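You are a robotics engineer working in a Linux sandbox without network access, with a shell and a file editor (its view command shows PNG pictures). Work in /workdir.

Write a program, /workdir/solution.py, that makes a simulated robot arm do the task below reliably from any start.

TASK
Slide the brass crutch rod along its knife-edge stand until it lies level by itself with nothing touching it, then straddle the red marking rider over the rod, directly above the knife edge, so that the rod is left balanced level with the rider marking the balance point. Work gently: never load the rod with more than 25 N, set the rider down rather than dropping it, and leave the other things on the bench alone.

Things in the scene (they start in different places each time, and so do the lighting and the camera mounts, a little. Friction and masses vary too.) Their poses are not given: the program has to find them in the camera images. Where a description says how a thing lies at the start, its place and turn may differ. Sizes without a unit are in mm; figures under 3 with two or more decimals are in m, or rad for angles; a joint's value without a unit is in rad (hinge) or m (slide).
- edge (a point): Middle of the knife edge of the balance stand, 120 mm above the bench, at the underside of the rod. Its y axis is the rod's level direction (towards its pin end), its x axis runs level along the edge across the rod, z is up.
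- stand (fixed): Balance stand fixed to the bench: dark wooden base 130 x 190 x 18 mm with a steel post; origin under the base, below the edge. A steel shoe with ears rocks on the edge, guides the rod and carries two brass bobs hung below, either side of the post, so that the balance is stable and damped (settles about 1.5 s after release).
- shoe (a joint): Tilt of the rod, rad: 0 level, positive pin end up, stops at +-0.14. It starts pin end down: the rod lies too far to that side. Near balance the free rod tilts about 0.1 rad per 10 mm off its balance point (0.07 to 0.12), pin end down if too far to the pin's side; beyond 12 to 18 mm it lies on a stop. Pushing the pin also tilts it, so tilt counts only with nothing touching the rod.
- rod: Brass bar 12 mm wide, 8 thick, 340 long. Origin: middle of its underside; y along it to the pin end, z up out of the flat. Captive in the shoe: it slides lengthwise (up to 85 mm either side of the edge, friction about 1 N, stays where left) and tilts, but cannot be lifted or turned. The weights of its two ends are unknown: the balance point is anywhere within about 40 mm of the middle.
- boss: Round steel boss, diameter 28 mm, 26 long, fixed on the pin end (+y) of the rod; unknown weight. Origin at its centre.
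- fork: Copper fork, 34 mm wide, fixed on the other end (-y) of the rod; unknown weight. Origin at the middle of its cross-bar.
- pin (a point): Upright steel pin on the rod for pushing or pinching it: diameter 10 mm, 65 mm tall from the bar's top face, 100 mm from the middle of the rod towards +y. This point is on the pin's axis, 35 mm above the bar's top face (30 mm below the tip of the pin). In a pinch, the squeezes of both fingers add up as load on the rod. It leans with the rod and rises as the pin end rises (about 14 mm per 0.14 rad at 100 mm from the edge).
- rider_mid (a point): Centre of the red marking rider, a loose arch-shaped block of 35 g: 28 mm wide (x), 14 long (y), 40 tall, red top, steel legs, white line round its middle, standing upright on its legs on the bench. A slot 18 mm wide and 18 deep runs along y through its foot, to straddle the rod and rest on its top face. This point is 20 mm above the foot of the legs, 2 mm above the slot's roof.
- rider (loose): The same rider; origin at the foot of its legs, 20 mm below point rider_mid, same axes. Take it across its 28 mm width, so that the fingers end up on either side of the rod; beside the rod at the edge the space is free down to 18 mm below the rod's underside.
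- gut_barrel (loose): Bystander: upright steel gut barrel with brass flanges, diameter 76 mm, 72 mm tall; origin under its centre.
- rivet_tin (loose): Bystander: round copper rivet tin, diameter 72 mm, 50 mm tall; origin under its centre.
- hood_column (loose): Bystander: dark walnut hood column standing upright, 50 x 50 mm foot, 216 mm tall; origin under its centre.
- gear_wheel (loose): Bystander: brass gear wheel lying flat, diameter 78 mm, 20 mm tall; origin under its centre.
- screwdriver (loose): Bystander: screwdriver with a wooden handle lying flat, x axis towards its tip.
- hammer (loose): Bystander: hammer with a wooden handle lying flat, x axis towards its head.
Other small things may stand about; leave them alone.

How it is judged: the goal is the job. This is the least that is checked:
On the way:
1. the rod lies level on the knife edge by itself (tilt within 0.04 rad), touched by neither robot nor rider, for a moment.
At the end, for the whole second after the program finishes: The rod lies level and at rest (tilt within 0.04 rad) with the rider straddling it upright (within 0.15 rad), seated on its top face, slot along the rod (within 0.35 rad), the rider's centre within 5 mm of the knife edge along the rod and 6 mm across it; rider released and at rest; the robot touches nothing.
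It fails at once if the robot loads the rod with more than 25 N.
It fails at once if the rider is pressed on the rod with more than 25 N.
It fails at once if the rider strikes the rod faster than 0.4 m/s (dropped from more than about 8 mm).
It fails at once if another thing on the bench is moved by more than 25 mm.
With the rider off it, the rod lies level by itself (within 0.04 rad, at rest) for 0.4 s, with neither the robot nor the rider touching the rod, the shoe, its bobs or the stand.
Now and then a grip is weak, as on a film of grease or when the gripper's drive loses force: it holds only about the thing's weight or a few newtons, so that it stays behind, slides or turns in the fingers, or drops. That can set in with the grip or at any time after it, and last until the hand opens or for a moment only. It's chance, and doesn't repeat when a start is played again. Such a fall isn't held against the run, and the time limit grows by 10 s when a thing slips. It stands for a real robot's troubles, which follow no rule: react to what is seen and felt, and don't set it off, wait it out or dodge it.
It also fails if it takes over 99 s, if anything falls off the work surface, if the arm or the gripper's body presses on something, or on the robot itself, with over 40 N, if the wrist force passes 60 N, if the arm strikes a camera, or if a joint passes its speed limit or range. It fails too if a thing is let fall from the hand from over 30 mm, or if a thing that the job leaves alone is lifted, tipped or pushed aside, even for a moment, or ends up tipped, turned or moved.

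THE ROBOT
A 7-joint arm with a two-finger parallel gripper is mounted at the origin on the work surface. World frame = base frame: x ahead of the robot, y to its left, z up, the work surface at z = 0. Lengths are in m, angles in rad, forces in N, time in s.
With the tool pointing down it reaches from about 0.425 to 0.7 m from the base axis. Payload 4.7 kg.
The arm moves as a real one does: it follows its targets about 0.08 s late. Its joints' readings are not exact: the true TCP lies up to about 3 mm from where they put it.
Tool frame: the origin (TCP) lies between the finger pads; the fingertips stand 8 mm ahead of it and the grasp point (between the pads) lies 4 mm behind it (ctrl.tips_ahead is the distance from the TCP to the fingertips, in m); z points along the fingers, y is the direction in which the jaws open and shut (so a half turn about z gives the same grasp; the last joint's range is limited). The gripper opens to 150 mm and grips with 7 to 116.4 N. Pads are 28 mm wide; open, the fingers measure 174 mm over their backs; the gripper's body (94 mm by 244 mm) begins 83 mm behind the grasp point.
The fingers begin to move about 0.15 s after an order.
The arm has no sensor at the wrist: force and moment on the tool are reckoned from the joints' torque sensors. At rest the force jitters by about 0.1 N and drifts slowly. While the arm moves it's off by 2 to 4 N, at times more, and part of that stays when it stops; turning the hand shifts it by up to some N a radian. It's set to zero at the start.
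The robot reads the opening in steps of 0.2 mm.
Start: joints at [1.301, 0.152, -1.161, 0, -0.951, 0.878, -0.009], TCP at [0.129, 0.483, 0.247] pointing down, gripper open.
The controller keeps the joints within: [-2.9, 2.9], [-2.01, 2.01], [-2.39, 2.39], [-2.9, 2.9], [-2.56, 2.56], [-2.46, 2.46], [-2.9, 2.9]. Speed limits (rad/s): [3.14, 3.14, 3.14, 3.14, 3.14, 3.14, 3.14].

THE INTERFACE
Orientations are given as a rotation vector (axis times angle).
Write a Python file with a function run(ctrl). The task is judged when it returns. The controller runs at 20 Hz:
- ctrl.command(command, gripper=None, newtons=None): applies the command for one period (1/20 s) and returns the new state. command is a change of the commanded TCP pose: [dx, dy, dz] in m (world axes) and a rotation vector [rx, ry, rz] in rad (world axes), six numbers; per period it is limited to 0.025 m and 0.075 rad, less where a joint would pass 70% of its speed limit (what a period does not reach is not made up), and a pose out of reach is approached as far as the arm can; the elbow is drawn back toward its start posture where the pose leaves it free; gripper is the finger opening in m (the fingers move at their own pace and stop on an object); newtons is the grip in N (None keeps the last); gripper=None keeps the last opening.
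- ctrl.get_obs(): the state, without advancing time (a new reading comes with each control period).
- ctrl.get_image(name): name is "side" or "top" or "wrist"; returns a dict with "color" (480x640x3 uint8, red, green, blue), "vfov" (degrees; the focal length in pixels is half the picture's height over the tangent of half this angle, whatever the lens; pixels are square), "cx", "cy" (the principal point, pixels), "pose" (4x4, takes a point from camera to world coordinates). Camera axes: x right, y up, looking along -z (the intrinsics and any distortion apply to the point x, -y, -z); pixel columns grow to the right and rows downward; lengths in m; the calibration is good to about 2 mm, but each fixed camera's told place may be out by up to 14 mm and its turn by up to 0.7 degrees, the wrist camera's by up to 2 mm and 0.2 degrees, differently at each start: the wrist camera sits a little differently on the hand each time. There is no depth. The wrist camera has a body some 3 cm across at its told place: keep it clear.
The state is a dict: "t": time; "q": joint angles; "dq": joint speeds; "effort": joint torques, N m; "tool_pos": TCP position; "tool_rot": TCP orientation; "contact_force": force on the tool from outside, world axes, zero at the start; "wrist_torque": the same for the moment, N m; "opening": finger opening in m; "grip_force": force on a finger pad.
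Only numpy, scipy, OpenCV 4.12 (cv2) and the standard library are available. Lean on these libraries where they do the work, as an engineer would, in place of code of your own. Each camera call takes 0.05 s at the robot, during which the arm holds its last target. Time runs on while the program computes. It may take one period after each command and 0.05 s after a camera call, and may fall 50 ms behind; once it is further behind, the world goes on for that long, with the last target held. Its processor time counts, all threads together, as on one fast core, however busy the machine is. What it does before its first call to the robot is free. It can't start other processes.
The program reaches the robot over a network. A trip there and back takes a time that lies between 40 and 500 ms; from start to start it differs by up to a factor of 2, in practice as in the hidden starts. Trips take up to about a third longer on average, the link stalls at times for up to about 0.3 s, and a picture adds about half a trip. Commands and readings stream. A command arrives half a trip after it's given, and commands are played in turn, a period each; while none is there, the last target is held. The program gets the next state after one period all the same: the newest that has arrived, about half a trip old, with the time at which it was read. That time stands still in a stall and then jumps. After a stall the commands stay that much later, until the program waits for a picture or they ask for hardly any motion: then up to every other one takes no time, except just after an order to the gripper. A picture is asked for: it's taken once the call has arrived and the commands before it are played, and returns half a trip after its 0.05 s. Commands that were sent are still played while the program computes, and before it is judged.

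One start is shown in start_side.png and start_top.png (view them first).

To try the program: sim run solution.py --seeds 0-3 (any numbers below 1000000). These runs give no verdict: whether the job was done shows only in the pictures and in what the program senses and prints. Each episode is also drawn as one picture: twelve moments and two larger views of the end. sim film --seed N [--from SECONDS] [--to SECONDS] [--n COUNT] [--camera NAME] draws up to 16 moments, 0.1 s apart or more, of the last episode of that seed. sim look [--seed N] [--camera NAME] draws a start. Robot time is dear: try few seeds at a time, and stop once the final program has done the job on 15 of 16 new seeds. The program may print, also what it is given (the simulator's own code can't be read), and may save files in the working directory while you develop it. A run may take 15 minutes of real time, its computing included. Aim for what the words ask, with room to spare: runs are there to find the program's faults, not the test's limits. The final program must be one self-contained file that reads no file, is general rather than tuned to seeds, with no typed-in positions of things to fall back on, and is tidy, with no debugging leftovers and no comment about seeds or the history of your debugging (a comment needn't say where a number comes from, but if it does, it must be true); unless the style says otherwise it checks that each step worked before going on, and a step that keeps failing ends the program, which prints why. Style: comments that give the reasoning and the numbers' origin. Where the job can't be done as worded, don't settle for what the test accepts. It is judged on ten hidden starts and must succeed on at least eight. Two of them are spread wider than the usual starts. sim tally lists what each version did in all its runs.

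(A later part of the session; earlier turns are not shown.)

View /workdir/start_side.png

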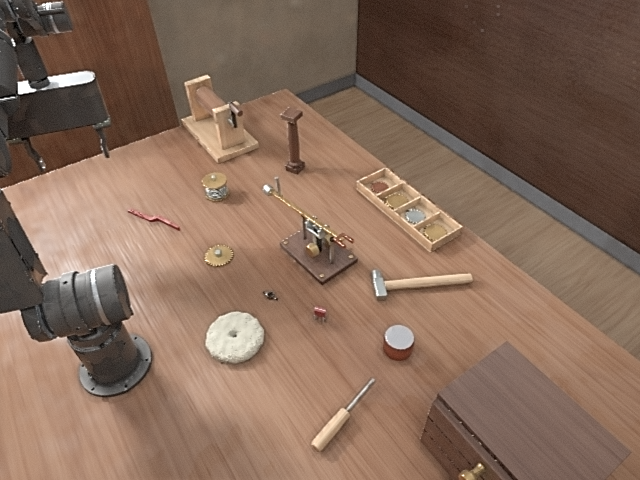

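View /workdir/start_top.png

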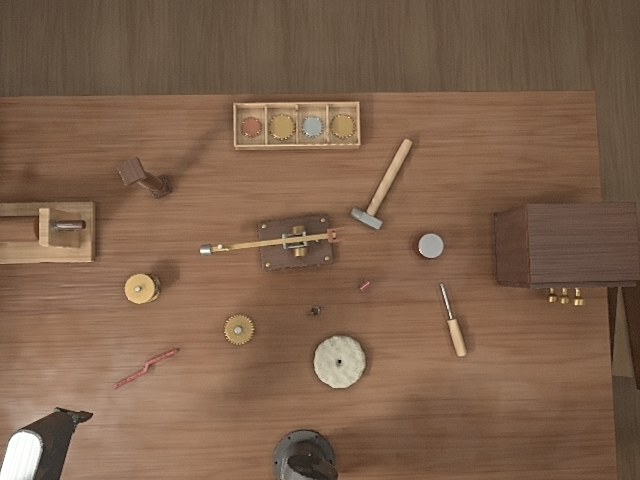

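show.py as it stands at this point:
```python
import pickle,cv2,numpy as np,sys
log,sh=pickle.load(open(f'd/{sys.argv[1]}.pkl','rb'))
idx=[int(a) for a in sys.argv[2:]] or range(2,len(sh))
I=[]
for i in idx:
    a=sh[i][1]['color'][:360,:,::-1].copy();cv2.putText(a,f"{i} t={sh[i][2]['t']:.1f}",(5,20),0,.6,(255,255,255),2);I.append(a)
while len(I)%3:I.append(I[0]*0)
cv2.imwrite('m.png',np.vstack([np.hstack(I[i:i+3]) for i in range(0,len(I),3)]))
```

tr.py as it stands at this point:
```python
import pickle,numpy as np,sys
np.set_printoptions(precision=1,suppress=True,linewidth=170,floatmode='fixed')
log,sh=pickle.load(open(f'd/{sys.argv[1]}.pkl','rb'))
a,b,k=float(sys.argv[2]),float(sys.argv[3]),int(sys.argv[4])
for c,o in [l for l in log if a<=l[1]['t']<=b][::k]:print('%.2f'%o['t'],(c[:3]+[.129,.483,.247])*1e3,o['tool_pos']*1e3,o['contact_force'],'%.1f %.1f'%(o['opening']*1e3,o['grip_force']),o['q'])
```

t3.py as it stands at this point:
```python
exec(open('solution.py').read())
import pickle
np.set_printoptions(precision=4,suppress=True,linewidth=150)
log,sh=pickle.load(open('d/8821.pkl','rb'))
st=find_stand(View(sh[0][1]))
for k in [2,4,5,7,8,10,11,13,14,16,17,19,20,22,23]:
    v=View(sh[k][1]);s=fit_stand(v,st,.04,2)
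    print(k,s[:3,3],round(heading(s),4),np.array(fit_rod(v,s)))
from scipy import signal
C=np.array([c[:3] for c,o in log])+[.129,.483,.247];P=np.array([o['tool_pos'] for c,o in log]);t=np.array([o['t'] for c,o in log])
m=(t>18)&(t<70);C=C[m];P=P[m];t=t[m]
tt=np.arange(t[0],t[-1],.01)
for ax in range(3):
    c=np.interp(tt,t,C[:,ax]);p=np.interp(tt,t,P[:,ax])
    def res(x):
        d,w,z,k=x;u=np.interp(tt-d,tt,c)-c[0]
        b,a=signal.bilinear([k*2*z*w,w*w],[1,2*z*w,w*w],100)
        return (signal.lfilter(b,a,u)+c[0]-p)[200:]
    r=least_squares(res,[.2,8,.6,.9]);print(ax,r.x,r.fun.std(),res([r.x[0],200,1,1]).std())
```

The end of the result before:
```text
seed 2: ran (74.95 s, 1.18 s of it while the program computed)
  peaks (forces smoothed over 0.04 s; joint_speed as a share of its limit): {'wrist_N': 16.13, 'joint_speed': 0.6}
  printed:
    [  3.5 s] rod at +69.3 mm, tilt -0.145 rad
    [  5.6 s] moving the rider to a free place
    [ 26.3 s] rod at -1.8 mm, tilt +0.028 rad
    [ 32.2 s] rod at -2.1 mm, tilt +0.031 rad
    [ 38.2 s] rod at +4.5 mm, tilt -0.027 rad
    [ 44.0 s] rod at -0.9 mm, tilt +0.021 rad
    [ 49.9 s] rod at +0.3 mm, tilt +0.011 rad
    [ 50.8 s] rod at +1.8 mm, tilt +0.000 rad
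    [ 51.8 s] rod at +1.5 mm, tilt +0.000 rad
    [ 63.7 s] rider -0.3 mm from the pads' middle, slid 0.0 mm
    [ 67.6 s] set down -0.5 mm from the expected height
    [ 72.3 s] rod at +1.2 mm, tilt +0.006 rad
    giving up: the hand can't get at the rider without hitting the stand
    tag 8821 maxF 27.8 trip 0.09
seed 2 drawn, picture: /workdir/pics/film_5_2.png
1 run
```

```bash
cd /workdir; python3 show.py 8821 8 9 10 11 12 13 14 15; python3 tr.py 8821 26.3 38 2 | cut -c1-85;  python3 tr.py 8821 63.7 70 2 | cut -c1-85
```

View /workdir/m.png

```text
26.42 [562.8  76.4 240.5] [563.8  78.0 240.3] [-2.3 -0.7 -0.7] 34.0 0.0 [ 0.0  0.7 -0
26.52 [563.0  77.2 240.6] [563.5  77.5 240.2] [-1.9 -1.4 -1.5] 34.0 0.0 [ 0.0  0.7 -0
26.62 [565.7  85.0 240.6] [561.9  76.9 239.9] [-2.5 -2.0  0.1] 34.0 0.0 [ 0.0  0.7 -0
26.72 [570.1  97.3 240.6] [565.7  73.0 238.1] [-0.5 -1.1 -1.6] 34.0 0.0 [ 0.0  0.6 -0
26.82 [573.4 106.9 240.6] [569.9  76.8 239.5] [-1.5 -2.2  1.5] 34.0 0.0 [ 0.1  0.5 -0
26.92 [574.3 109.3 240.6] [572.4  98.2 242.9] [-3.0  1.7  2.1] 34.0 0.0 [ 0.1  0.4 -0
27.02 [574.3 109.3 240.6] [572.0 110.9 244.1] [-2.2 -0.2 -0.5] 34.0 0.0 [ 0.2  0.4 -0
27.12 [574.3 109.3 239.0] [570.9 108.4 242.4] [-3.5 -1.3 -0.1] 34.0 0.0 [ 0.2  0.4 -0
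27.22 [574.3 109.3 234.1] [573.3 108.4 241.0] [-1.5 -0.4  0.6] 34.0 0.0 [ 0.2  0.4 -0
27.32 [574.3 109.3 225.3] [574.1 108.4 237.8] [-2.4 -0.6  1.2] 34.0 0.0 [ 0.2  0.4 -0
27.42 [574.3 109.3 213.0] [574.1 108.8 230.1] [-1.2 -2.2  2.8] 34.0 0.0 [ 0.2  0.4 -0
27.52 [574.3 109.3 198.6] [573.3 108.9 218.7] [-1.3  0.1  1.0] 34.0 0.0 [ 0.2  0.4 -1
27.62 [574.3 109.3 183.5] [572.1 108.9 205.3] [-1.9 -0.7  0.6] 34.0 0.0 [ 0.2  0.4 -1
27.72 [574.3 109.3 169.7] [571.5 108.9 190.2] [-1.9 -0.7  1.3] 34.0 0.0 [ 0.2  0.4 -1
27.82 [574.3 109.3 158.5] [571.3 108.9 175.9] [-1.6 -2.0  0.4] 34.0 0.0 [ 0.2  0.4 -1
27.92 [574.3 109.3 151.0] [572.1 109.1 164.3] [-1.9 -1.1 -0.7] 34.0 0.0 [ 0.2  0.4 -1
28.02 [574.3 109.3 147.4] [573.0 109.3 156.0] [-0.5 -0.6  0.1] 34.0 0.0 [ 0.2  0.4 -1
28.12 [574.3 109.3 146.6] [573.7 109.5 151.2] [-1.2 -1.2  1.0] 34.0 0.0 [ 0.2  0.4 -1
28.22 [574.3 109.4 146.6] [574.0 109.5 148.3] [-2.4 -1.5  1.2] 34.0 0.0 [ 0.2  0.4 -1
28.32 [574.7 110.5 146.6] [574.2 109.6 147.5] [-2.1 -1.8  0.9] 34.0 0.0 [ 0.2  0.4 -1
28.36 [575.6 113.2 146.6] [574.2 109.6 147.2] [-2.0 -1.1  1.8] 34.0 0.0 [ 0.2  0.4 -1
28.52 [576.8 116.8 146.6] [573.7 110.2 144.7] [-0.6 -2.6  0.6] 34.0 0.0 [ 0.2  0.4 -1
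28.62 [577.8 119.9 146.6] [573.3 111.8 143.0] [-1.9 -1.7  0.9] 34.0 0.0 [ 0.2  0.4 -1
28.72 [578.3 121.4 146.6] [575.4 114.7 142.8] [-0.9 -3.2 -1.0] 34.0 0.0 [ 0.2  0.4 -1
28.82 [578.5 122.0 146.6] [577.3 118.3 144.3] [-1.0 -1.2  1.1] 34.0 0.0 [ 0.2  0.4 -1
28.92 [578.8 122.8 146.6] [577.8 121.2 145.1] [-2.0 -1.2 -1.2] 34.0 0.0 [ 0.2  0.4 -1
29.02 [579.1 123.8 146.6] [578.0 123.2 145.6] [-2.4 -2.5 -1.3] 34.0 0.0 [ 0.2  0.4 -1
29.12 [579.5 124.9 146.6] [578.3 124.2 145.8] [-1.5 -3.6 -1.1] 34.0 0.4 [ 0.2  0.4 -1
29.22 [579.8 125.8 146.6] [578.5 124.2 145.7] [-2.8 -4.5 -0.8] 34.0 0.5 [ 0.2  0.4 -1
29.32 [579.9 126.2 146.6] [578.8 124.2 145.7] [-3.9 -2.6 -1.4] 34.0 0.6 [ 0.2  0.4 -1
29.42 [580.0 126.3 146.6] [579.5 124.2 145.8] [-4.3 -2.5 -0.2] 34.0 0.5 [ 0.2  0.4 -1
29.52 [580.0 126.3 146.6] [580.0 124.0 146.0] [-4.3 -2.7  0.0] 34.0 0.4 [ 0.2  0.4 -1
29.62 [580.0 126.3 146.6] [580.3 123.9 146.2] [-3.8 -1.9 -0.3] 34.0 0.4 [ 0.2  0.4 -1
29.72 [579.8 125.8 146.6] [580.3 123.9 146.2] [-3.9 -2.3 -0.4] 34.0 0.4 [ 0.2  0.4 -1
29.82 [579.1 123.8 146.6] [580.3 123.9 146.2] [-4.1 -2.4 -0.2] 34.0 0.4 [ 0.2  0.4 -1
29.92 [578.2 121.0 146.6] [580.3 123.9 146.2] [-4.5 -2.6 -0.9] 34.0 0.4 [ 0.2  0.4 -1
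30.02 [577.6 119.1 146.7] [580.3 123.9 146.2] [-4.9 -3.2 -0.1] 34.0 0.4 [ 0.2  0.4 -1
30.12 [577.4 118.7 147.8] [581.5 123.4 146.8] [-1.0 -1.2 -0.5] 34.0 0.0 [ 0.2  0.4 -1
30.22 [577.4 118.7 152.0] [580.4 121.5 147.3] [-1.4 -0.3 -0.2] 34.0 0.0 [ 0.2  0.4 -1
30.32 [577.4 118.7 160.1] [579.3 120.1 147.8] [-1.3 -0.5 -0.3] 34.0 0.0 [ 0.2  0.4 -1
30.42 [577.4 118.7 171.7] [577.8 119.3 149.2] [-0.9 -1.1 -1.4] 34.0 0.0 [ 0.2  0.4 -1
30.52 [577.4 118.7 185.9] [574.2 118.3 156.0] [-1.8 -0.8 -3.0] 34.0 0.0 [ 0.2  0.4 -1
30.62 [577.4 118.7 200.9] [576.1 118.5 170.3] [-2.8 -1.4 -1.4] 34.0 0.0 [ 0.2  0.4 -1
30.72 [577.4 118.7 215.2] [577.0 118.5 186.0] [-1.0 -1.1 -1.0] 34.0 0.0 [ 0.2  0.4 -1
30.82 [577.4 118.7 226.9] [577.2 118.5 201.4] [-1.4 -1.9 -1.7] 34.0 0.0 [ 0.2  0.4 -1
30.92 [577.4 118.7 235.1] [577.4 118.6 216.4] [-1.4 -2.8 -1.8] 34.0 0.0 [ 0.2  0.4 -1
31.02 [577.4 118.7 239.4] [577.5 118.6 229.4] [-1.0 -1.7 -1.2] 34.0 0.0 [ 0.2  0.4 -0
31.12 [576.7 116.6 240.6] [577.6 118.6 238.7] [-1.9 -1.8 -0.5] 34.0 0.0 [ 0.2  0.4 -0
31.22 [573.6 107.2 240.6] [577.3 118.5 242.0] [-1.3 -1.2 -1.6] 34.0 0.0 [ 0.2  0.4 -0
31.32 [568.9  93.1 240.6] [574.5 121.3 242.6] [-0.4 -2.8 -0.5] 34.0 0.0 [ 0.2  0.4 -0
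31.42 [564.8  80.8 240.6] [571.3 113.8 242.7] [-3.6 -0.0  1.6] 34.0 0.0 [ 0.2  0.5 -0
31.52 [563.0  75.6 240.6] [570.2  98.6 240.8] [-0.2  1.6 -1.4] 34.0 0.0 [ 0.1  0.6 -0
31.62 [562.9  75.3 240.6] [566.2  82.0 238.3] [-0.5  1.3  0.2] 34.0 0.0 [ 0.1  0.7 -0
31.72 [562.9  75.3 240.6] [565.4  68.3 236.7] [ 0.7 -6.6 -2.1] 34.0 0.0 [ 0.0  0.7 -0
31.82 [562.9  75.3 240.6] [564.2  72.8 239.1] [-0.7 -1.1  0.1] 34.0 0.0 [ 0.0  0.7 -0
31.92 [562.9  75.3 240.6] [563.6  76.0 239.3] [-1.9 -2.4 -0.6] 34.0 0.0 [ 0.0  0.7 -0
32.02 [562.9  75.3 240.6] [563.6  78.4 240.3] [-2.7 -1.4 -0.1] 34.0 0.0 [ 0.0  0.7 -0
32.41 [563.0  75.5 240.6] [563.9  77.0 240.4] [-2.7 -1.8 -0.7] 34.0 0.0 [ 0.0  0.7 -0
32.48 [564.8  80.9 240.5] [563.5  76.6 239.7] [-3.9 -1.3  0.5] 34.0 0.0 [ 0.0  0.7 -0
32.61 [568.7  92.5 240.4] [562.6  75.4 239.1] [-2.4 -2.0 -1.7] 34.0 0.0 [ 0.0  0.7 -0
32.71 [572.5 103.8 240.4] [566.8  73.7 237.9] [-0.6  2.4  0.3] 34.0 0.0 [ 0.0  0.6 -0
32.81 [574.0 108.5 240.4] [570.6  78.9 238.2] [-1.0 -2.9 -1.1] 34.0 0.0 [ 0.1  0.5 -0
32.91 [574.1 108.7 240.3] [572.7 100.5 242.5] [-3.7 -1.8  1.5] 34.0 0.0 [ 0.1  0.4 -0
33.01 [574.1 108.7 238.8] [571.6 111.9 243.6] [-1.6  0.1 -0.1] 34.0 0.0 [ 0.2  0.4 -0
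33.11 [574.1 108.7 233.9] [571.1 109.3 241.6] [-2.0 -1.7 -0.3] 34.0 0.0 [ 0.2  0.4 -0
33.21 [574.1 108.7 225.0] [573.5 108.8 239.8] [-2.0 -2.0  1.2] 34.0 0.0 [ 0.2  0.4 -0
33.31 [574.1 108.7 212.8] [574.0 108.3 234.7] [-1.3 -1.1  1.1] 34.0 0.0 [ 0.2  0.4 -0
33.41 [574.1 108.7 198.3] [573.8 108.4 225.4] [-1.7 -0.8  0.0] 34.0 0.0 [ 0.2  0.4 -0
33.51 [574.1 108.7 183.3] [572.9 108.4 213.4] [-0.4 -1.0  2.1] 34.0 0.0 [ 0.2  0.4 -1
33.61 [574.1 108.7 169.4] [571.5 108.4 199.0] [-0.8 -1.3  1.4] 34.0 0.0 [ 0.2  0.4 -1
33.71 [574.1 108.7 158.3] [571.3 108.4 184.0] [-1.2 -2.1  2.1] 34.0 0.0 [ 0.2  0.4 -1
33.81 [574.1 108.7 150.8] [571.3 108.4 170.6] [-2.4 -0.5 -0.4] 34.0 0.0 [ 0.2  0.4 -1
33.91 [574.1 108.7 147.2] [572.4 108.6 160.4] [-1.9 -1.6  0.8] 34.0 0.0 [ 0.2  0.4 -1
34.01 [574.1 108.7 146.4] [573.2 108.8 153.7] [-1.5 -2.0  1.1] 34.0 0.0 [ 0.2  0.4 -1
34.11 [574.1 108.7 146.4] [573.8 108.8 149.5] [-1.0 -1.1  0.2] 34.0 0.0 [ 0.2  0.4 -1
34.21 [574.5 109.7 146.4] [573.9 108.6 147.5] [-2.0 -1.0  0.1] 34.0 0.0 [ 0.2  0.4 -1
34.31 [575.4 112.4 146.4] [574.1 108.6 146.8] [-0.8 -1.2  0.7] 34.0 0.0 [ 0.2  0.4 -1
34.41 [576.7 116.3 146.4] [573.7 109.2 144.9] [-0.5 -1.0  0.3] 34.0 0.0 [ 0.2  0.4 -1
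34.47 [578.0 120.3 146.4] [573.3 109.9 143.2] [-1.2 -2.5 -0.2] 34.0 0.0 [ 0.2  0.4 -1
34.61 [578.9 123.1 146.4] [575.8 113.4 142.7] [-2.4 -0.9 -0.3] 34.0 0.0 [ 0.2  0.4 -1
34.71 [579.3 124.3 146.4] [578.2 116.6 144.3] [-2.0 -2.5 -0.7] 34.0 0.0 [ 0.2  0.4 -1
34.81 [579.6 124.9 146.4] [579.1 120.2 144.9] [-1.8 -2.6 -0.8] 34.0 0.0 [ 0.2  0.4 -1
34.91 [579.9 125.9 146.4] [579.3 123.6 145.3] [-1.4 -3.2 -1.4] 34.0 0.0 [ 0.2  0.4 -1
35.01 [580.2 127.0 146.4] [579.4 125.2 145.5] [-2.8 -3.2 -0.6] 34.0 0.8 [ 0.2  0.4 -1
35.11 [580.6 128.0 146.4] [579.5 125.2 145.7] [-2.3 -2.4 -0.9] 34.0 0.1 [ 0.2  0.4 -1
35.20 [580.8 128.7 146.4] [579.4 125.2 145.8] [-2.5 -2.0 -0.8] 34.0 0.3 [ 0.2  0.4 -1
35.31 [580.9 129.0 146.4] [579.7 125.9 145.7] [-1.1 -3.0 -1.3] 34.0 0.5 [ 0.2  0.4 -1
35.41 [580.9 129.0 146.4] [580.1 127.3 145.8] [-2.0 -5.2 -1.9] 34.0 0.6 [ 0.2  0.4 -1
35.51 [580.9 129.0 146.4] [580.4 128.2 145.9] [-1.5 -3.5 -1.3] 34.0 0.5 [ 0.2  0.4 -1
35.61 [580.9 129.0 146.4] [580.5 128.5 146.0] [-1.2 -4.2 -1.6] 34.0 0.5 [ 0.2  0.4 -1
35.71 [580.8 128.5 146.4] [580.5 128.6 146.0] [-0.4 -3.8 -1.5] 34.0 0.5 [ 0.2  0.4 -1
35.81 [580.1 126.5 146.4] [580.6 128.7 146.0] [-0.3 -3.4 -1.3] 34.0 0.5 [ 0.2  0.4 -1
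35.91 [579.1 123.7 146.4] [580.6 128.7 146.0] [-0.3 -3.2 -1.6] 34.0 0.6 [ 0.2  0.4 -1
36.00 [578.5 121.8 146.4] [581.0 128.8 145.9] [-2.3 -1.0 -0.5] 34.0 0.4 [ 0.2  0.4 -1
36.11 [578.4 121.4 147.5] [582.6 127.8 146.8] [-2.6 -0.2 -0.2] 34.0 0.0 [ 0.2  0.4 -1
36.21 [578.4 121.4 151.7] [580.9 125.3 146.8] [-1.2 -0.5 -0.9] 34.0 0.0 [ 0.2  0.4 -1
36.31 [578.4 121.4 159.8] [579.8 123.1 147.5] [-0.9 -0.2 -0.4] 34.0 0.0 [ 0.2  0.4 -1
36.41 [578.4 121.4 171.5] [578.6 121.8 149.0] [-2.1 -1.3 -2.0] 34.0 0.0 [ 0.2  0.4 -1
36.51 [578.4 121.4 185.7] [575.3 120.7 156.8] [-2.0 -1.7 -2.8] 34.0 0.0 [ 0.2  0.4 -1
36.61 [578.4 121.4 200.7] [576.9 120.9 171.4] [-2.2 -1.6 -2.2] 34.0 0.0 [ 0.2  0.4 -1
36.71 [578.4 121.4 214.9] [577.8 121.1 187.1] [-0.2 -1.8 -1.2] 34.0 0.0 [ 0.2  0.4 -1
36.81 [578.4 121.4 226.7] [578.0 121.1 202.4] [-2.4 -2.2 -1.2] 34.0 0.0 [ 0.2  0.4 -1
36.91 [578.4 121.4 234.9] [578.2 121.2 217.4] [-1.7 -1.2 -0.6] 34.0 0.0 [ 0.2  0.4 -0
37.01 [578.4 121.4 239.2] [578.3 121.2 230.1] [-1.9 -0.6 -0.2] 34.0 0.0 [ 0.2  0.4 -0
37.11 [577.6 119.0 240.4] [578.5 121.2 239.1] [-1.2  0.2  0.0] 34.0 0.0 [ 0.2  0.4 -0
37.21 [574.4 109.4 240.4] [578.1 121.1 241.9] [-1.3 -0.6 -1.5] 34.0 0.0 [ 0.2  0.4 -0
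37.30 [569.5  94.9 240.4] [575.3 123.5 242.3] [-2.0 -0.5 -0.4] 34.0 0.0 [ 0.2  0.4 -0
37.41 [565.1  81.8 240.4] [572.2 113.2 242.2] [-3.3  1.1  0.4] 34.0 0.0 [ 0.2  0.5 -0
37.51 [563.0  75.6 240.4] [570.2  97.9 240.4] [-1.2  0.7  0.9] 34.0 0.0 [ 0.1  0.6 -0
37.61 [562.8  75.0 240.4] [566.4  80.7 238.1] [-0.7  1.5 -0.9] 34.0 0.0 [ 0.1  0.7 -0
37.71 [562.8  75.0 240.4] [565.4  67.2 236.6] [ 0.6 -7.7 -1.9] 34.0 0.0 [ 0.0  0.7 -0
37.81 [562.8  75.0 240.4] [564.1  71.5 238.8] [-1.4 -1.5  0.5] 34.0 0.0 [ 0.0  0.7 -0
37.91 [562.8  75.0 240.4] [563.6  74.6 239.2] [-2.3 -1.5  0.2] 34.0 0.0 [ 0.0  0.7 -0
63.76 [544.8  20.1 178.1] [544.9  20.5 177.7] [ 0.5 -2.1 -0.2] 27.9 8.0 [ 0.0  0.3 -1
63.86 [544.8  20.0 177.1] [544.9  20.4 177.7] [ 0.3 -2.2 -0.4] 27.9 8.0 [ 0.0  0.3 -1
63.96 [545.2  19.8 174.4] [544.9  20.4 177.6] [ 0.1 -2.2 -0.1] 27.9 8.0 [ 0.0  0.3 -1
64.06 [545.7  19.7 170.2] [544.8  20.4 177.1] [-1.0 -1.1 -0.1] 27.9 8.0 [ 0.0  0.3 -1
64.16 [546.3  19.5 165.8] [545.8  20.4 175.9] [-1.6 -1.2  0.6] 27.9 8.0 [ 0.0  0.3 -1
64.26 [546.8  19.4 162.3] [547.3  20.5 171.1] [ 0.3 -2.0  0.6] 27.9 8.0 [ 0.0  0.3 -1
64.36 [547.0  19.3 160.5] [546.9  20.5 165.4] [-0.6 -0.2 -0.9] 27.9 8.0 [ 0.0  0.3 -1
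64.46 [547.1  19.3 160.3] [547.0  20.5 161.8] [ 1.5 -1.9 -0.1] 27.9 8.0 [ 0.0  0.3 -1
64.56 [547.1  19.3 160.3] [547.0  20.4 160.3] [-0.1 -1.3 -0.6] 27.9 8.0 [ 0.0  0.3 -1
64.66 [547.1  19.3 160.3] [547.1  20.0 160.1] [ 0.2 -0.4  0.2] 27.9 8.0 [ 0.0  0.3 -1
64.76 [547.1  19.3 160.3] [547.1  19.7 160.0] [-0.2 -1.3  1.6] 27.9 8.0 [ 0.0  0.3 -1
64.86 [547.1  19.3 160.3] [547.2  19.6 160.0] [ 0.0 -0.8  1.2] 27.9 8.0 [ 0.0  0.3 -1
64.96 [546.9  19.3 160.2] [547.3  19.5 160.0] [ 0.1 -1.2  1.1] 27.9 8.0 [ 0.0  0.3 -1
65.06 [546.8  19.2 159.9] [547.4  19.5 160.0] [ 0.3 -1.1  1.0] 27.9 8.0 [ 0.0  0.3 -1
65.16 [546.7  19.2 159.2] [547.5  19.5 160.0] [ 0.5 -0.7  1.0] 27.9 8.0 [ 0.0  0.3 -1
65.26 [546.7  19.2 158.0] [547.4  19.4 159.5] [0.1 0.1 0.1] 27.9 8.0 [ 0.0  0.3 -1.2 
65.36 [546.7  19.2 156.4] [547.1  19.4 158.3] [-0.3  0.4  0.9] 27.9 8.0 [ 0.0  0.3 -1
65.46 [546.7  19.2 154.4] [546.8  19.4 156.7] [-0.3 -1.6  0.1] 27.9 8.0 [ 0.0  0.3 -1
65.56 [546.7  19.2 152.1] [546.5  19.4 154.9] [-0.3 -1.8  0.4] 27.9 8.0 [ 0.0  0.3 -1
65.66 [546.7  19.2 149.9] [546.1  19.4 152.7] [ 0.7 -0.7  0.2] 27.9 8.0 [ 0.0  0.3 -1
65.76 [546.7  19.2 147.7] [545.7  19.4 150.4] [-0.7 -0.7 -0.7] 27.9 8.0 [ 0.0  0.3 -1
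65.86 [546.7  19.2 145.8] [545.9  19.4 148.2] [-0.6 -0.7 -0.8] 27.9 8.0 [ 0.0  0.3 -1
65.96 [546.7  19.2 144.2] [546.2  19.4 146.2] [0.5 0.3 0.2] 27.9 8.0 [ 0.0  0.3 -1.2 
66.06 [546.7  19.2 143.1] [546.4  19.4 144.5] [ 0.9 -0.1 -0.0] 27.9 8.0 [ 0.0  0.3 -1
66.16 [546.7  19.2 142.5] [546.5  19.4 143.2] [ 0.4 -0.6  0.5] 27.9 8.0 [ 0.0  0.3 -1
66.26 [546.7  19.2 142.3] [546.5  19.4 142.3] [-0.3 -0.6 -0.2] 27.9 8.0 [ 0.0  0.3 -1
66.36 [546.7  19.2 142.3] [546.6  19.4 141.9] [ 0.3 -0.3  0.8] 27.9 8.0 [ 0.0  0.3 -1
66.46 [546.7  19.2 141.8] [546.6  19.0 141.8] [-0.7 -1.5  1.3] 27.9 8.0 [ 0.0  0.3 -1
66.56 [546.7  19.2 141.3] [546.8  19.0 141.8] [-0.6 -1.1  1.1] 27.9 8.0 [ 0.0  0.3 -1
66.66 [546.7  19.2 140.8] [546.6  19.0 141.1] [-0.1 -0.1 -1.1] 27.9 8.0 [ 0.0  0.3 -1
66.76 [546.7  19.2 140.3] [546.4  19.0 140.5] [-0.5 -0.2 -0.3] 27.9 8.0 [ 0.0  0.3 -1
66.86 [546.7  19.2 139.8] [546.6  19.0 140.0] [-1.1 -0.5 -0.6] 27.9 8.0 [ 0.0  0.3 -1
66.95 [546.7  19.2 139.3] [546.7  19.0 139.7] [-0.9  0.3 -0.4] 27.9 8.0 [ 0.0  0.3 -1
67.06 [546.7  19.2 138.8] [546.7  19.0 139.1] [-0.8  0.0 -0.5] 27.9 8.0 [ 0.0  0.3 -1
67.16 [546.7  19.2 138.4] [546.7  19.0 138.6] [-0.4  0.3 -0.4] 27.9 8.0 [ 0.0  0.3 -1
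67.26 [546.7  19.2 137.9] [546.7  19.0 138.1] [ 0.5 -0.2  0.2] 27.9 8.0 [ 0.0  0.3 -1
67.36 [546.7  19.2 137.4] [546.7  19.0 137.7] [ 1.1 -0.0  0.2] 27.9 8.0 [ 0.0  0.3 -1
67.46 [546.7  19.2 136.9] [546.7  19.0 137.6] [ 0.5 -0.3  2.6] 27.9 8.0 [ 0.0  0.3 -1
67.56 [546.7  19.2 136.4] [546.7  19.0 137.5] [ 0.3 -0.6  4.9] 27.9 8.0 [ 0.0  0.3 -1
67.66 [546.5  18.7 137.8] [546.7  19.0 137.5] [ 0.3 -0.5  7.2] 27.9 8.0 [ 0.0  0.3 -1
67.76 [546.5  18.7 137.8] [546.7  18.9 137.5] [0.1 0.4 8.1] 27.9 8.0 [ 0.0  0.3 -1.3 
67.86 [546.5  18.7 137.8] [546.7  18.9 137.5] [0.5 0.4 2.8] 28.2 0.0 [ 0.0  0.3 -1.3 
67.96 [546.5  18.7 137.8] [545.7  18.8 136.6] [ 0.3 -1.2 -0.1] 39.3 0.0 [ 0.0  0.3 -1
68.06 [546.5  18.7 138.1] [545.9  18.8 136.5] [ 0.4 -0.2 -0.5] 41.7 0.0 [ 0.0  0.3 -1
68.16 [546.5  18.7 139.9] [546.1  18.8 137.1] [ 0.4 -1.2  1.2] 41.9 0.0 [ 0.0  0.3 -1
68.26 [546.5  18.7 143.5] [545.8  18.5 136.6] [-0.1 -1.5 -0.3] 42.1 0.0 [ 0.0  0.3 -1
68.36 [546.5  18.7 148.5] [545.7  18.4 136.6] [ 1.7 -1.0 -0.9] 42.1 0.0 [ 0.0  0.3 -1
68.46 [546.5  18.7 153.8] [543.9  18.3 140.1] [ 0.7  0.6 -0.7] 42.1 0.0 [ 0.0  0.3 -1
68.56 [546.5  18.7 158.4] [545.2  18.3 145.7] [ 0.2 -1.5 -1.0] 42.1 0.0 [ 0.0  0.3 -1
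68.66 [546.5  18.7 161.5] [546.0  18.3 152.5] [-0.1  0.3 -0.2] 42.1 0.0 [ 0.0  0.3 -1
68.76 [546.5  18.7 164.9] [546.5  18.4 158.0] [-0.9 -1.0 -1.8] 42.1 0.0 [ 0.0  0.3 -1
68.86 [546.5  18.7 174.6] [546.3  18.4 161.3] [ 1.3 -1.2 -1.1] 42.1 0.0 [ 0.0  0.3 -1
68.96 [546.5  18.7 191.5] [545.5  18.3 166.7] [-0.5 -0.6 -3.3] 42.1 0.0 [ 0.0  0.3 -1
69.06 [546.5  18.7 211.4] [545.7  18.4 180.0] [ 0.7 -1.2 -3.3] 42.1 0.0 [ 0.0  0.3 -1
69.16 [546.5  18.7 228.3] [546.5  18.4 199.4] [ 1.0  0.1 -3.7] 42.1 0.0 [ 0.0  0.3 -1
69.26 [546.5  18.7 238.0] [547.1  18.4 219.2] [ 0.1 -0.8 -0.7] 42.1 0.0 [ 0.0  0.3 -1
69.36 [546.5  18.7 240.3] [547.5  18.4 234.8] [-1.3 -1.8  1.1] 42.1 0.0 [ 0.0  0.3 -1
69.46 [546.5  18.7 240.3] [547.3  18.4 241.7] [-0.4 -0.9  0.2] 42.1 0.0 [ 0.0  0.3 -1
69.56 [546.6  18.8 240.3] [546.4  18.4 242.0] [-0.3 -0.8 -2.3] 42.1 0.0 [ 0.0  0.3 -1
69.65 [546.7  19.4 240.3] [546.3  18.4 242.1] [-0.8 -0.5 -0.9] 42.1 0.0 [ 0.0  0.3 -1
69.76 [547.1  20.5 240.3] [545.9  18.4 240.8] [-0.9 -1.1  0.4] 42.1 0.0 [ 0.0  0.3 -1
69.86 [547.6  22.2 240.3] [546.1  18.9 240.3] [ 0.2 -0.6 -0.1] 42.1 0.0 [ 0.0  0.3 -1
69.96 [548.3  24.6 240.3] [546.5  18.7 240.1] [-1.2 -0.5 -0.2] 42.1 0.0 [ 0.0  0.3 -1
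```

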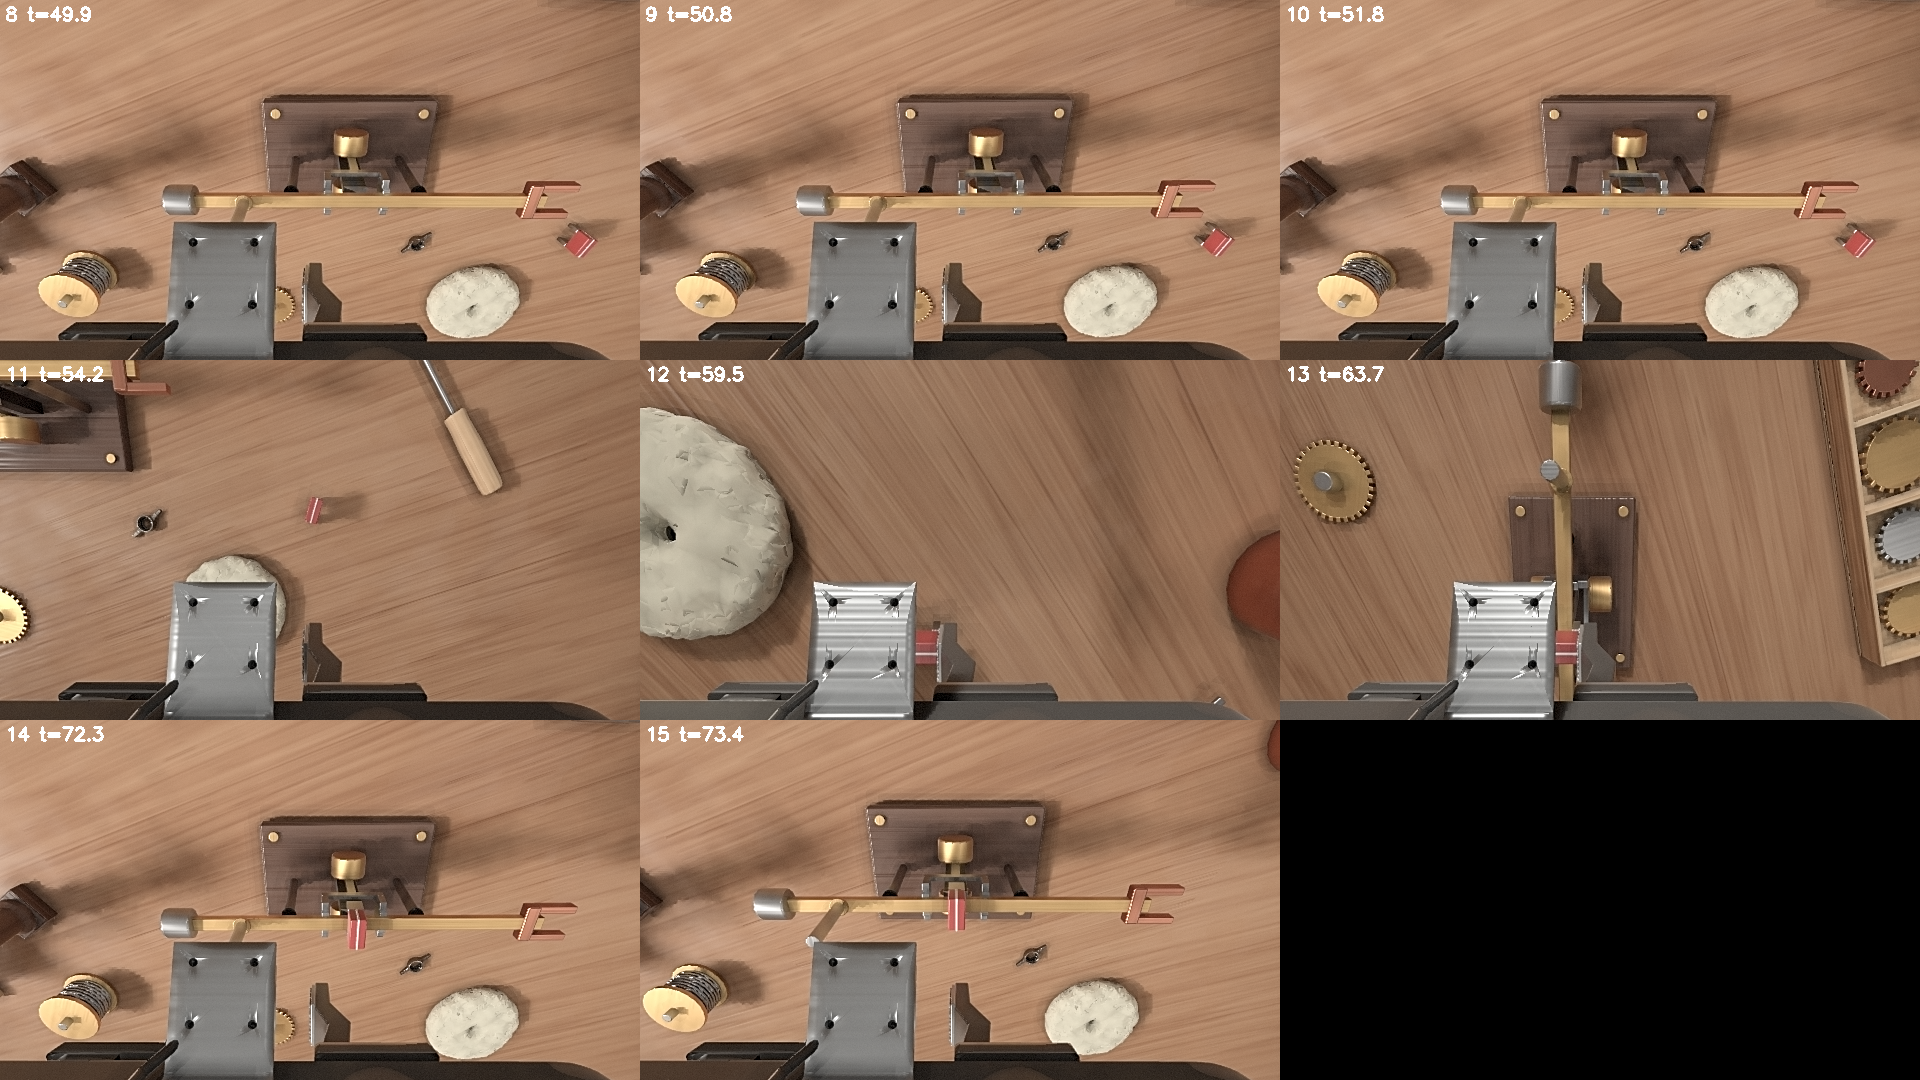

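```bash
cd /workdir; cat > t4.py <<'E'
exec(open('solution.py').read())
import pickle,sys
np.set_printoptions(precision=4,suppress=True,linewidth=150)
log,sh=pickle.load(open(f'd/{sys.argv[1]}.pkl','rb'))
st=find_stand(View(sh[0][1]));t0=0
for k in range(2,len(sh)):
    if sh[k][0]!='wrist':continue
    v=View(sh[k][1]);s=fit_stand(v,st,.04);o=sh[k][2]
    if s is None or abs(Rotation.from_rotvec(o['tool_rot']).apply([0,0,1])[2])>.99:continue
    P=apply(np.linalg.inv(s),[l['tool_pos'] for c,l in log if t0<l['t']<o['t']]);P=P[(P[:,2]<.15)&(abs(P[:,0])<.01)];t0=o['t']
    print(k,round(o['t'],1),s[:3,3],round(heading(s),4),np.array(fit_rod(v,s)),len(screw_pixels(v,s[:3,3])),'dq',abs(o['dq']).max().round(3),'hand',(P[:,1].min().round(4),P[:,1].max().round(4)) if len(P) else '')
E
python3 t4.py 8821 | sed 's/np.float64//g'; cat > t5.py <<'E'
exec(open('solution.py').read())
import pickle,sys
log,sh=pickle.load(open(f'd/8821.pkl','rb'))
rows=[]
fo=fit_outline
def fit_outline(*a):
    r=fo(*a);print('  ',a[3:],len(a[1]),round(r[0],3),r[1][:3,3].round(4),round(heading(r[1]),2));return r
for k,p,fl in [(3,[.44,-.15,.03],[0]),(11,[.34,-.24,.03],[0]),(14,[.545,.02,.14],[0.018,SEAT_Z]),(15,[.545,.02,.14],[.018,SEAT_Z]),(12,None,0),(13,None,0)]:
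    V=View(sh[k][1]);u,v=(285,280)
    if p: print(k);fit_rider(V,np.array(p),lambda x:fl,ATTITUDES);u,v=V.project(p).astype(int)
    sl=(slice(v-28,v+28),slice(u-28,u+28))
    g=lambda a:cv2.cvtColor(np.clip(a,0,255).astype(np.uint8),8)[sl]
    rows.append(np.vstack([sh[k][1]['color'][...,::-1][sl],g(V.red*250+100),g(whiteness(V)*250)]))
cv2.imwrite('m.png',cv2.resize(np.hstack(rows),None,fx=5.5,fy=5.5,interpolation=0))
E
python3 t5.py
```

View /workdir/m.png

```text
2 3.5 [ 0.5435  0.0191 -0.0001] -0.324 [ 0.0693 -0.145 ] 3 dq 0.003 hand 
4 26.3 [0.5445 0.0201 0.0007] -0.3231 [-0.0018  0.028 ] 2 dq 0.021 hand ((0.087), (0.1734))
5 32.2 [0.5445 0.0202 0.001 ] -0.3234 [-0.0021  0.031 ] 2 dq 0.028 hand ((0.0941), (0.1098))
6 38.2 [0.5445 0.0201 0.0007] -0.3227 [ 0.0045 -0.027 ] 2 dq 0.019 hand ((0.0932), (0.1147))
7 44.0 [0.5445 0.0202 0.001 ] -0.3232 [-0.0009  0.021 ] 2 dq 0.008 hand ((0.0878), (0.1025))
8 49.9 [0.5445 0.0202 0.0008] -0.323 [0.0003 0.011 ] 2 dq 0.021 hand ((0.0948), (0.1132))
9 50.8 [0.5445 0.0201 0.001 ] -0.3221 [0.0018 0.    ] 2 dq 0.005 hand 
10 51.8 [0.5445 0.0202 0.0008] -0.3234 [0.0015 0.    ] 2 dq 0.006 hand 
14 72.3 [0.5446 0.0202 0.0011] -0.3225 [0.0012 0.006 ] 2 dq 0.021 hand ((-0.002), (-0.0001))
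15 73.4 [0.5444 0.0203 0.0005] -0.323 [ 0.0018 -0.001 ] 3 dq 0.006 hand 
3
   ('upright', 0) 800 0.067 [ 0.4357 -0.1561  0.    ] 2.53
   ('on its face', 0) 800 0.268 [ 0.4205 -0.1806  0.007 ] 2.58
   ('on its side', 0) 800 0.173 [ 0.4597 -0.1727  0.014 ] 2.53
   ('upside down', 0) 800 0.229 [ 0.4361 -0.1562  0.04  ] 2.54
11
   ('upright', 0) 794 0.069 [ 0.3409 -0.2394  0.    ] 2.55
   ('on its face', 0) 794 0.259 [ 0.325  -0.2636  0.007 ] 2.56
   ('on its side', 0) 794 0.182 [ 0.3649 -0.2556  0.014 ] 2.55
   ('upside down', 0) 794 0.238 [ 0.3408 -0.2393  0.04  ] 2.54
14
   ('upright', 0.018) 1298 0.214 [0.4915 0.0222 0.018 ] 2.72
   ('upright', 0.11) 1298 0.194 [0.5449 0.0186 0.11  ] 2.88
   ('on its face', 0.018) 1298 0.278 [ 0.4703 -0.0043  0.025 ] 2.87
   ('on its face', 0.11) 1298 0.331 [0.5327 0.0492 0.117 ] -0.03
   ('on its side', 0.018) 1298 0.267 [0.5081 0.0092 0.032 ] 2.65
   ('on its side', 0.11) 1298 0.15 [0.5643 0.0105 0.124 ] 2.84
   ('upside down', 0.018) 1298 0.331 [0.4795 0.0234 0.058 ] 2.63
   ('upside down', 0.11) 1298 0.19 [0.5331 0.0195 0.15  ] 2.8
15
   ('upright', 0.018) 1287 0.238 [0.5038 0.0318 0.018 ] 2.82
   ('upright', 0.11) 1287 0.198 [0.5446 0.0192 0.11  ] 2.82
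   ('on its face', 0.018) 1287 0.252 [0.4839 0.0078 0.025 ] 2.8
   ('on its face', 0.11) 1287 0.358 [ 0.5232 -0.0047  0.117 ] 2.75
   ('on its side', 0.018) 1287 0.285 [0.5222 0.0197 0.032 ] 2.62
   ('on its side', 0.11) 1287 0.104 [0.5655 0.0118 0.124 ] 2.81
   ('upside down', 0.018) 1287 0.342 [0.495  0.0347 0.058 ] 2.59
   ('upside down', 0.11) 1287 0.154 [0.5357 0.0219 0.15  ] 2.81
```

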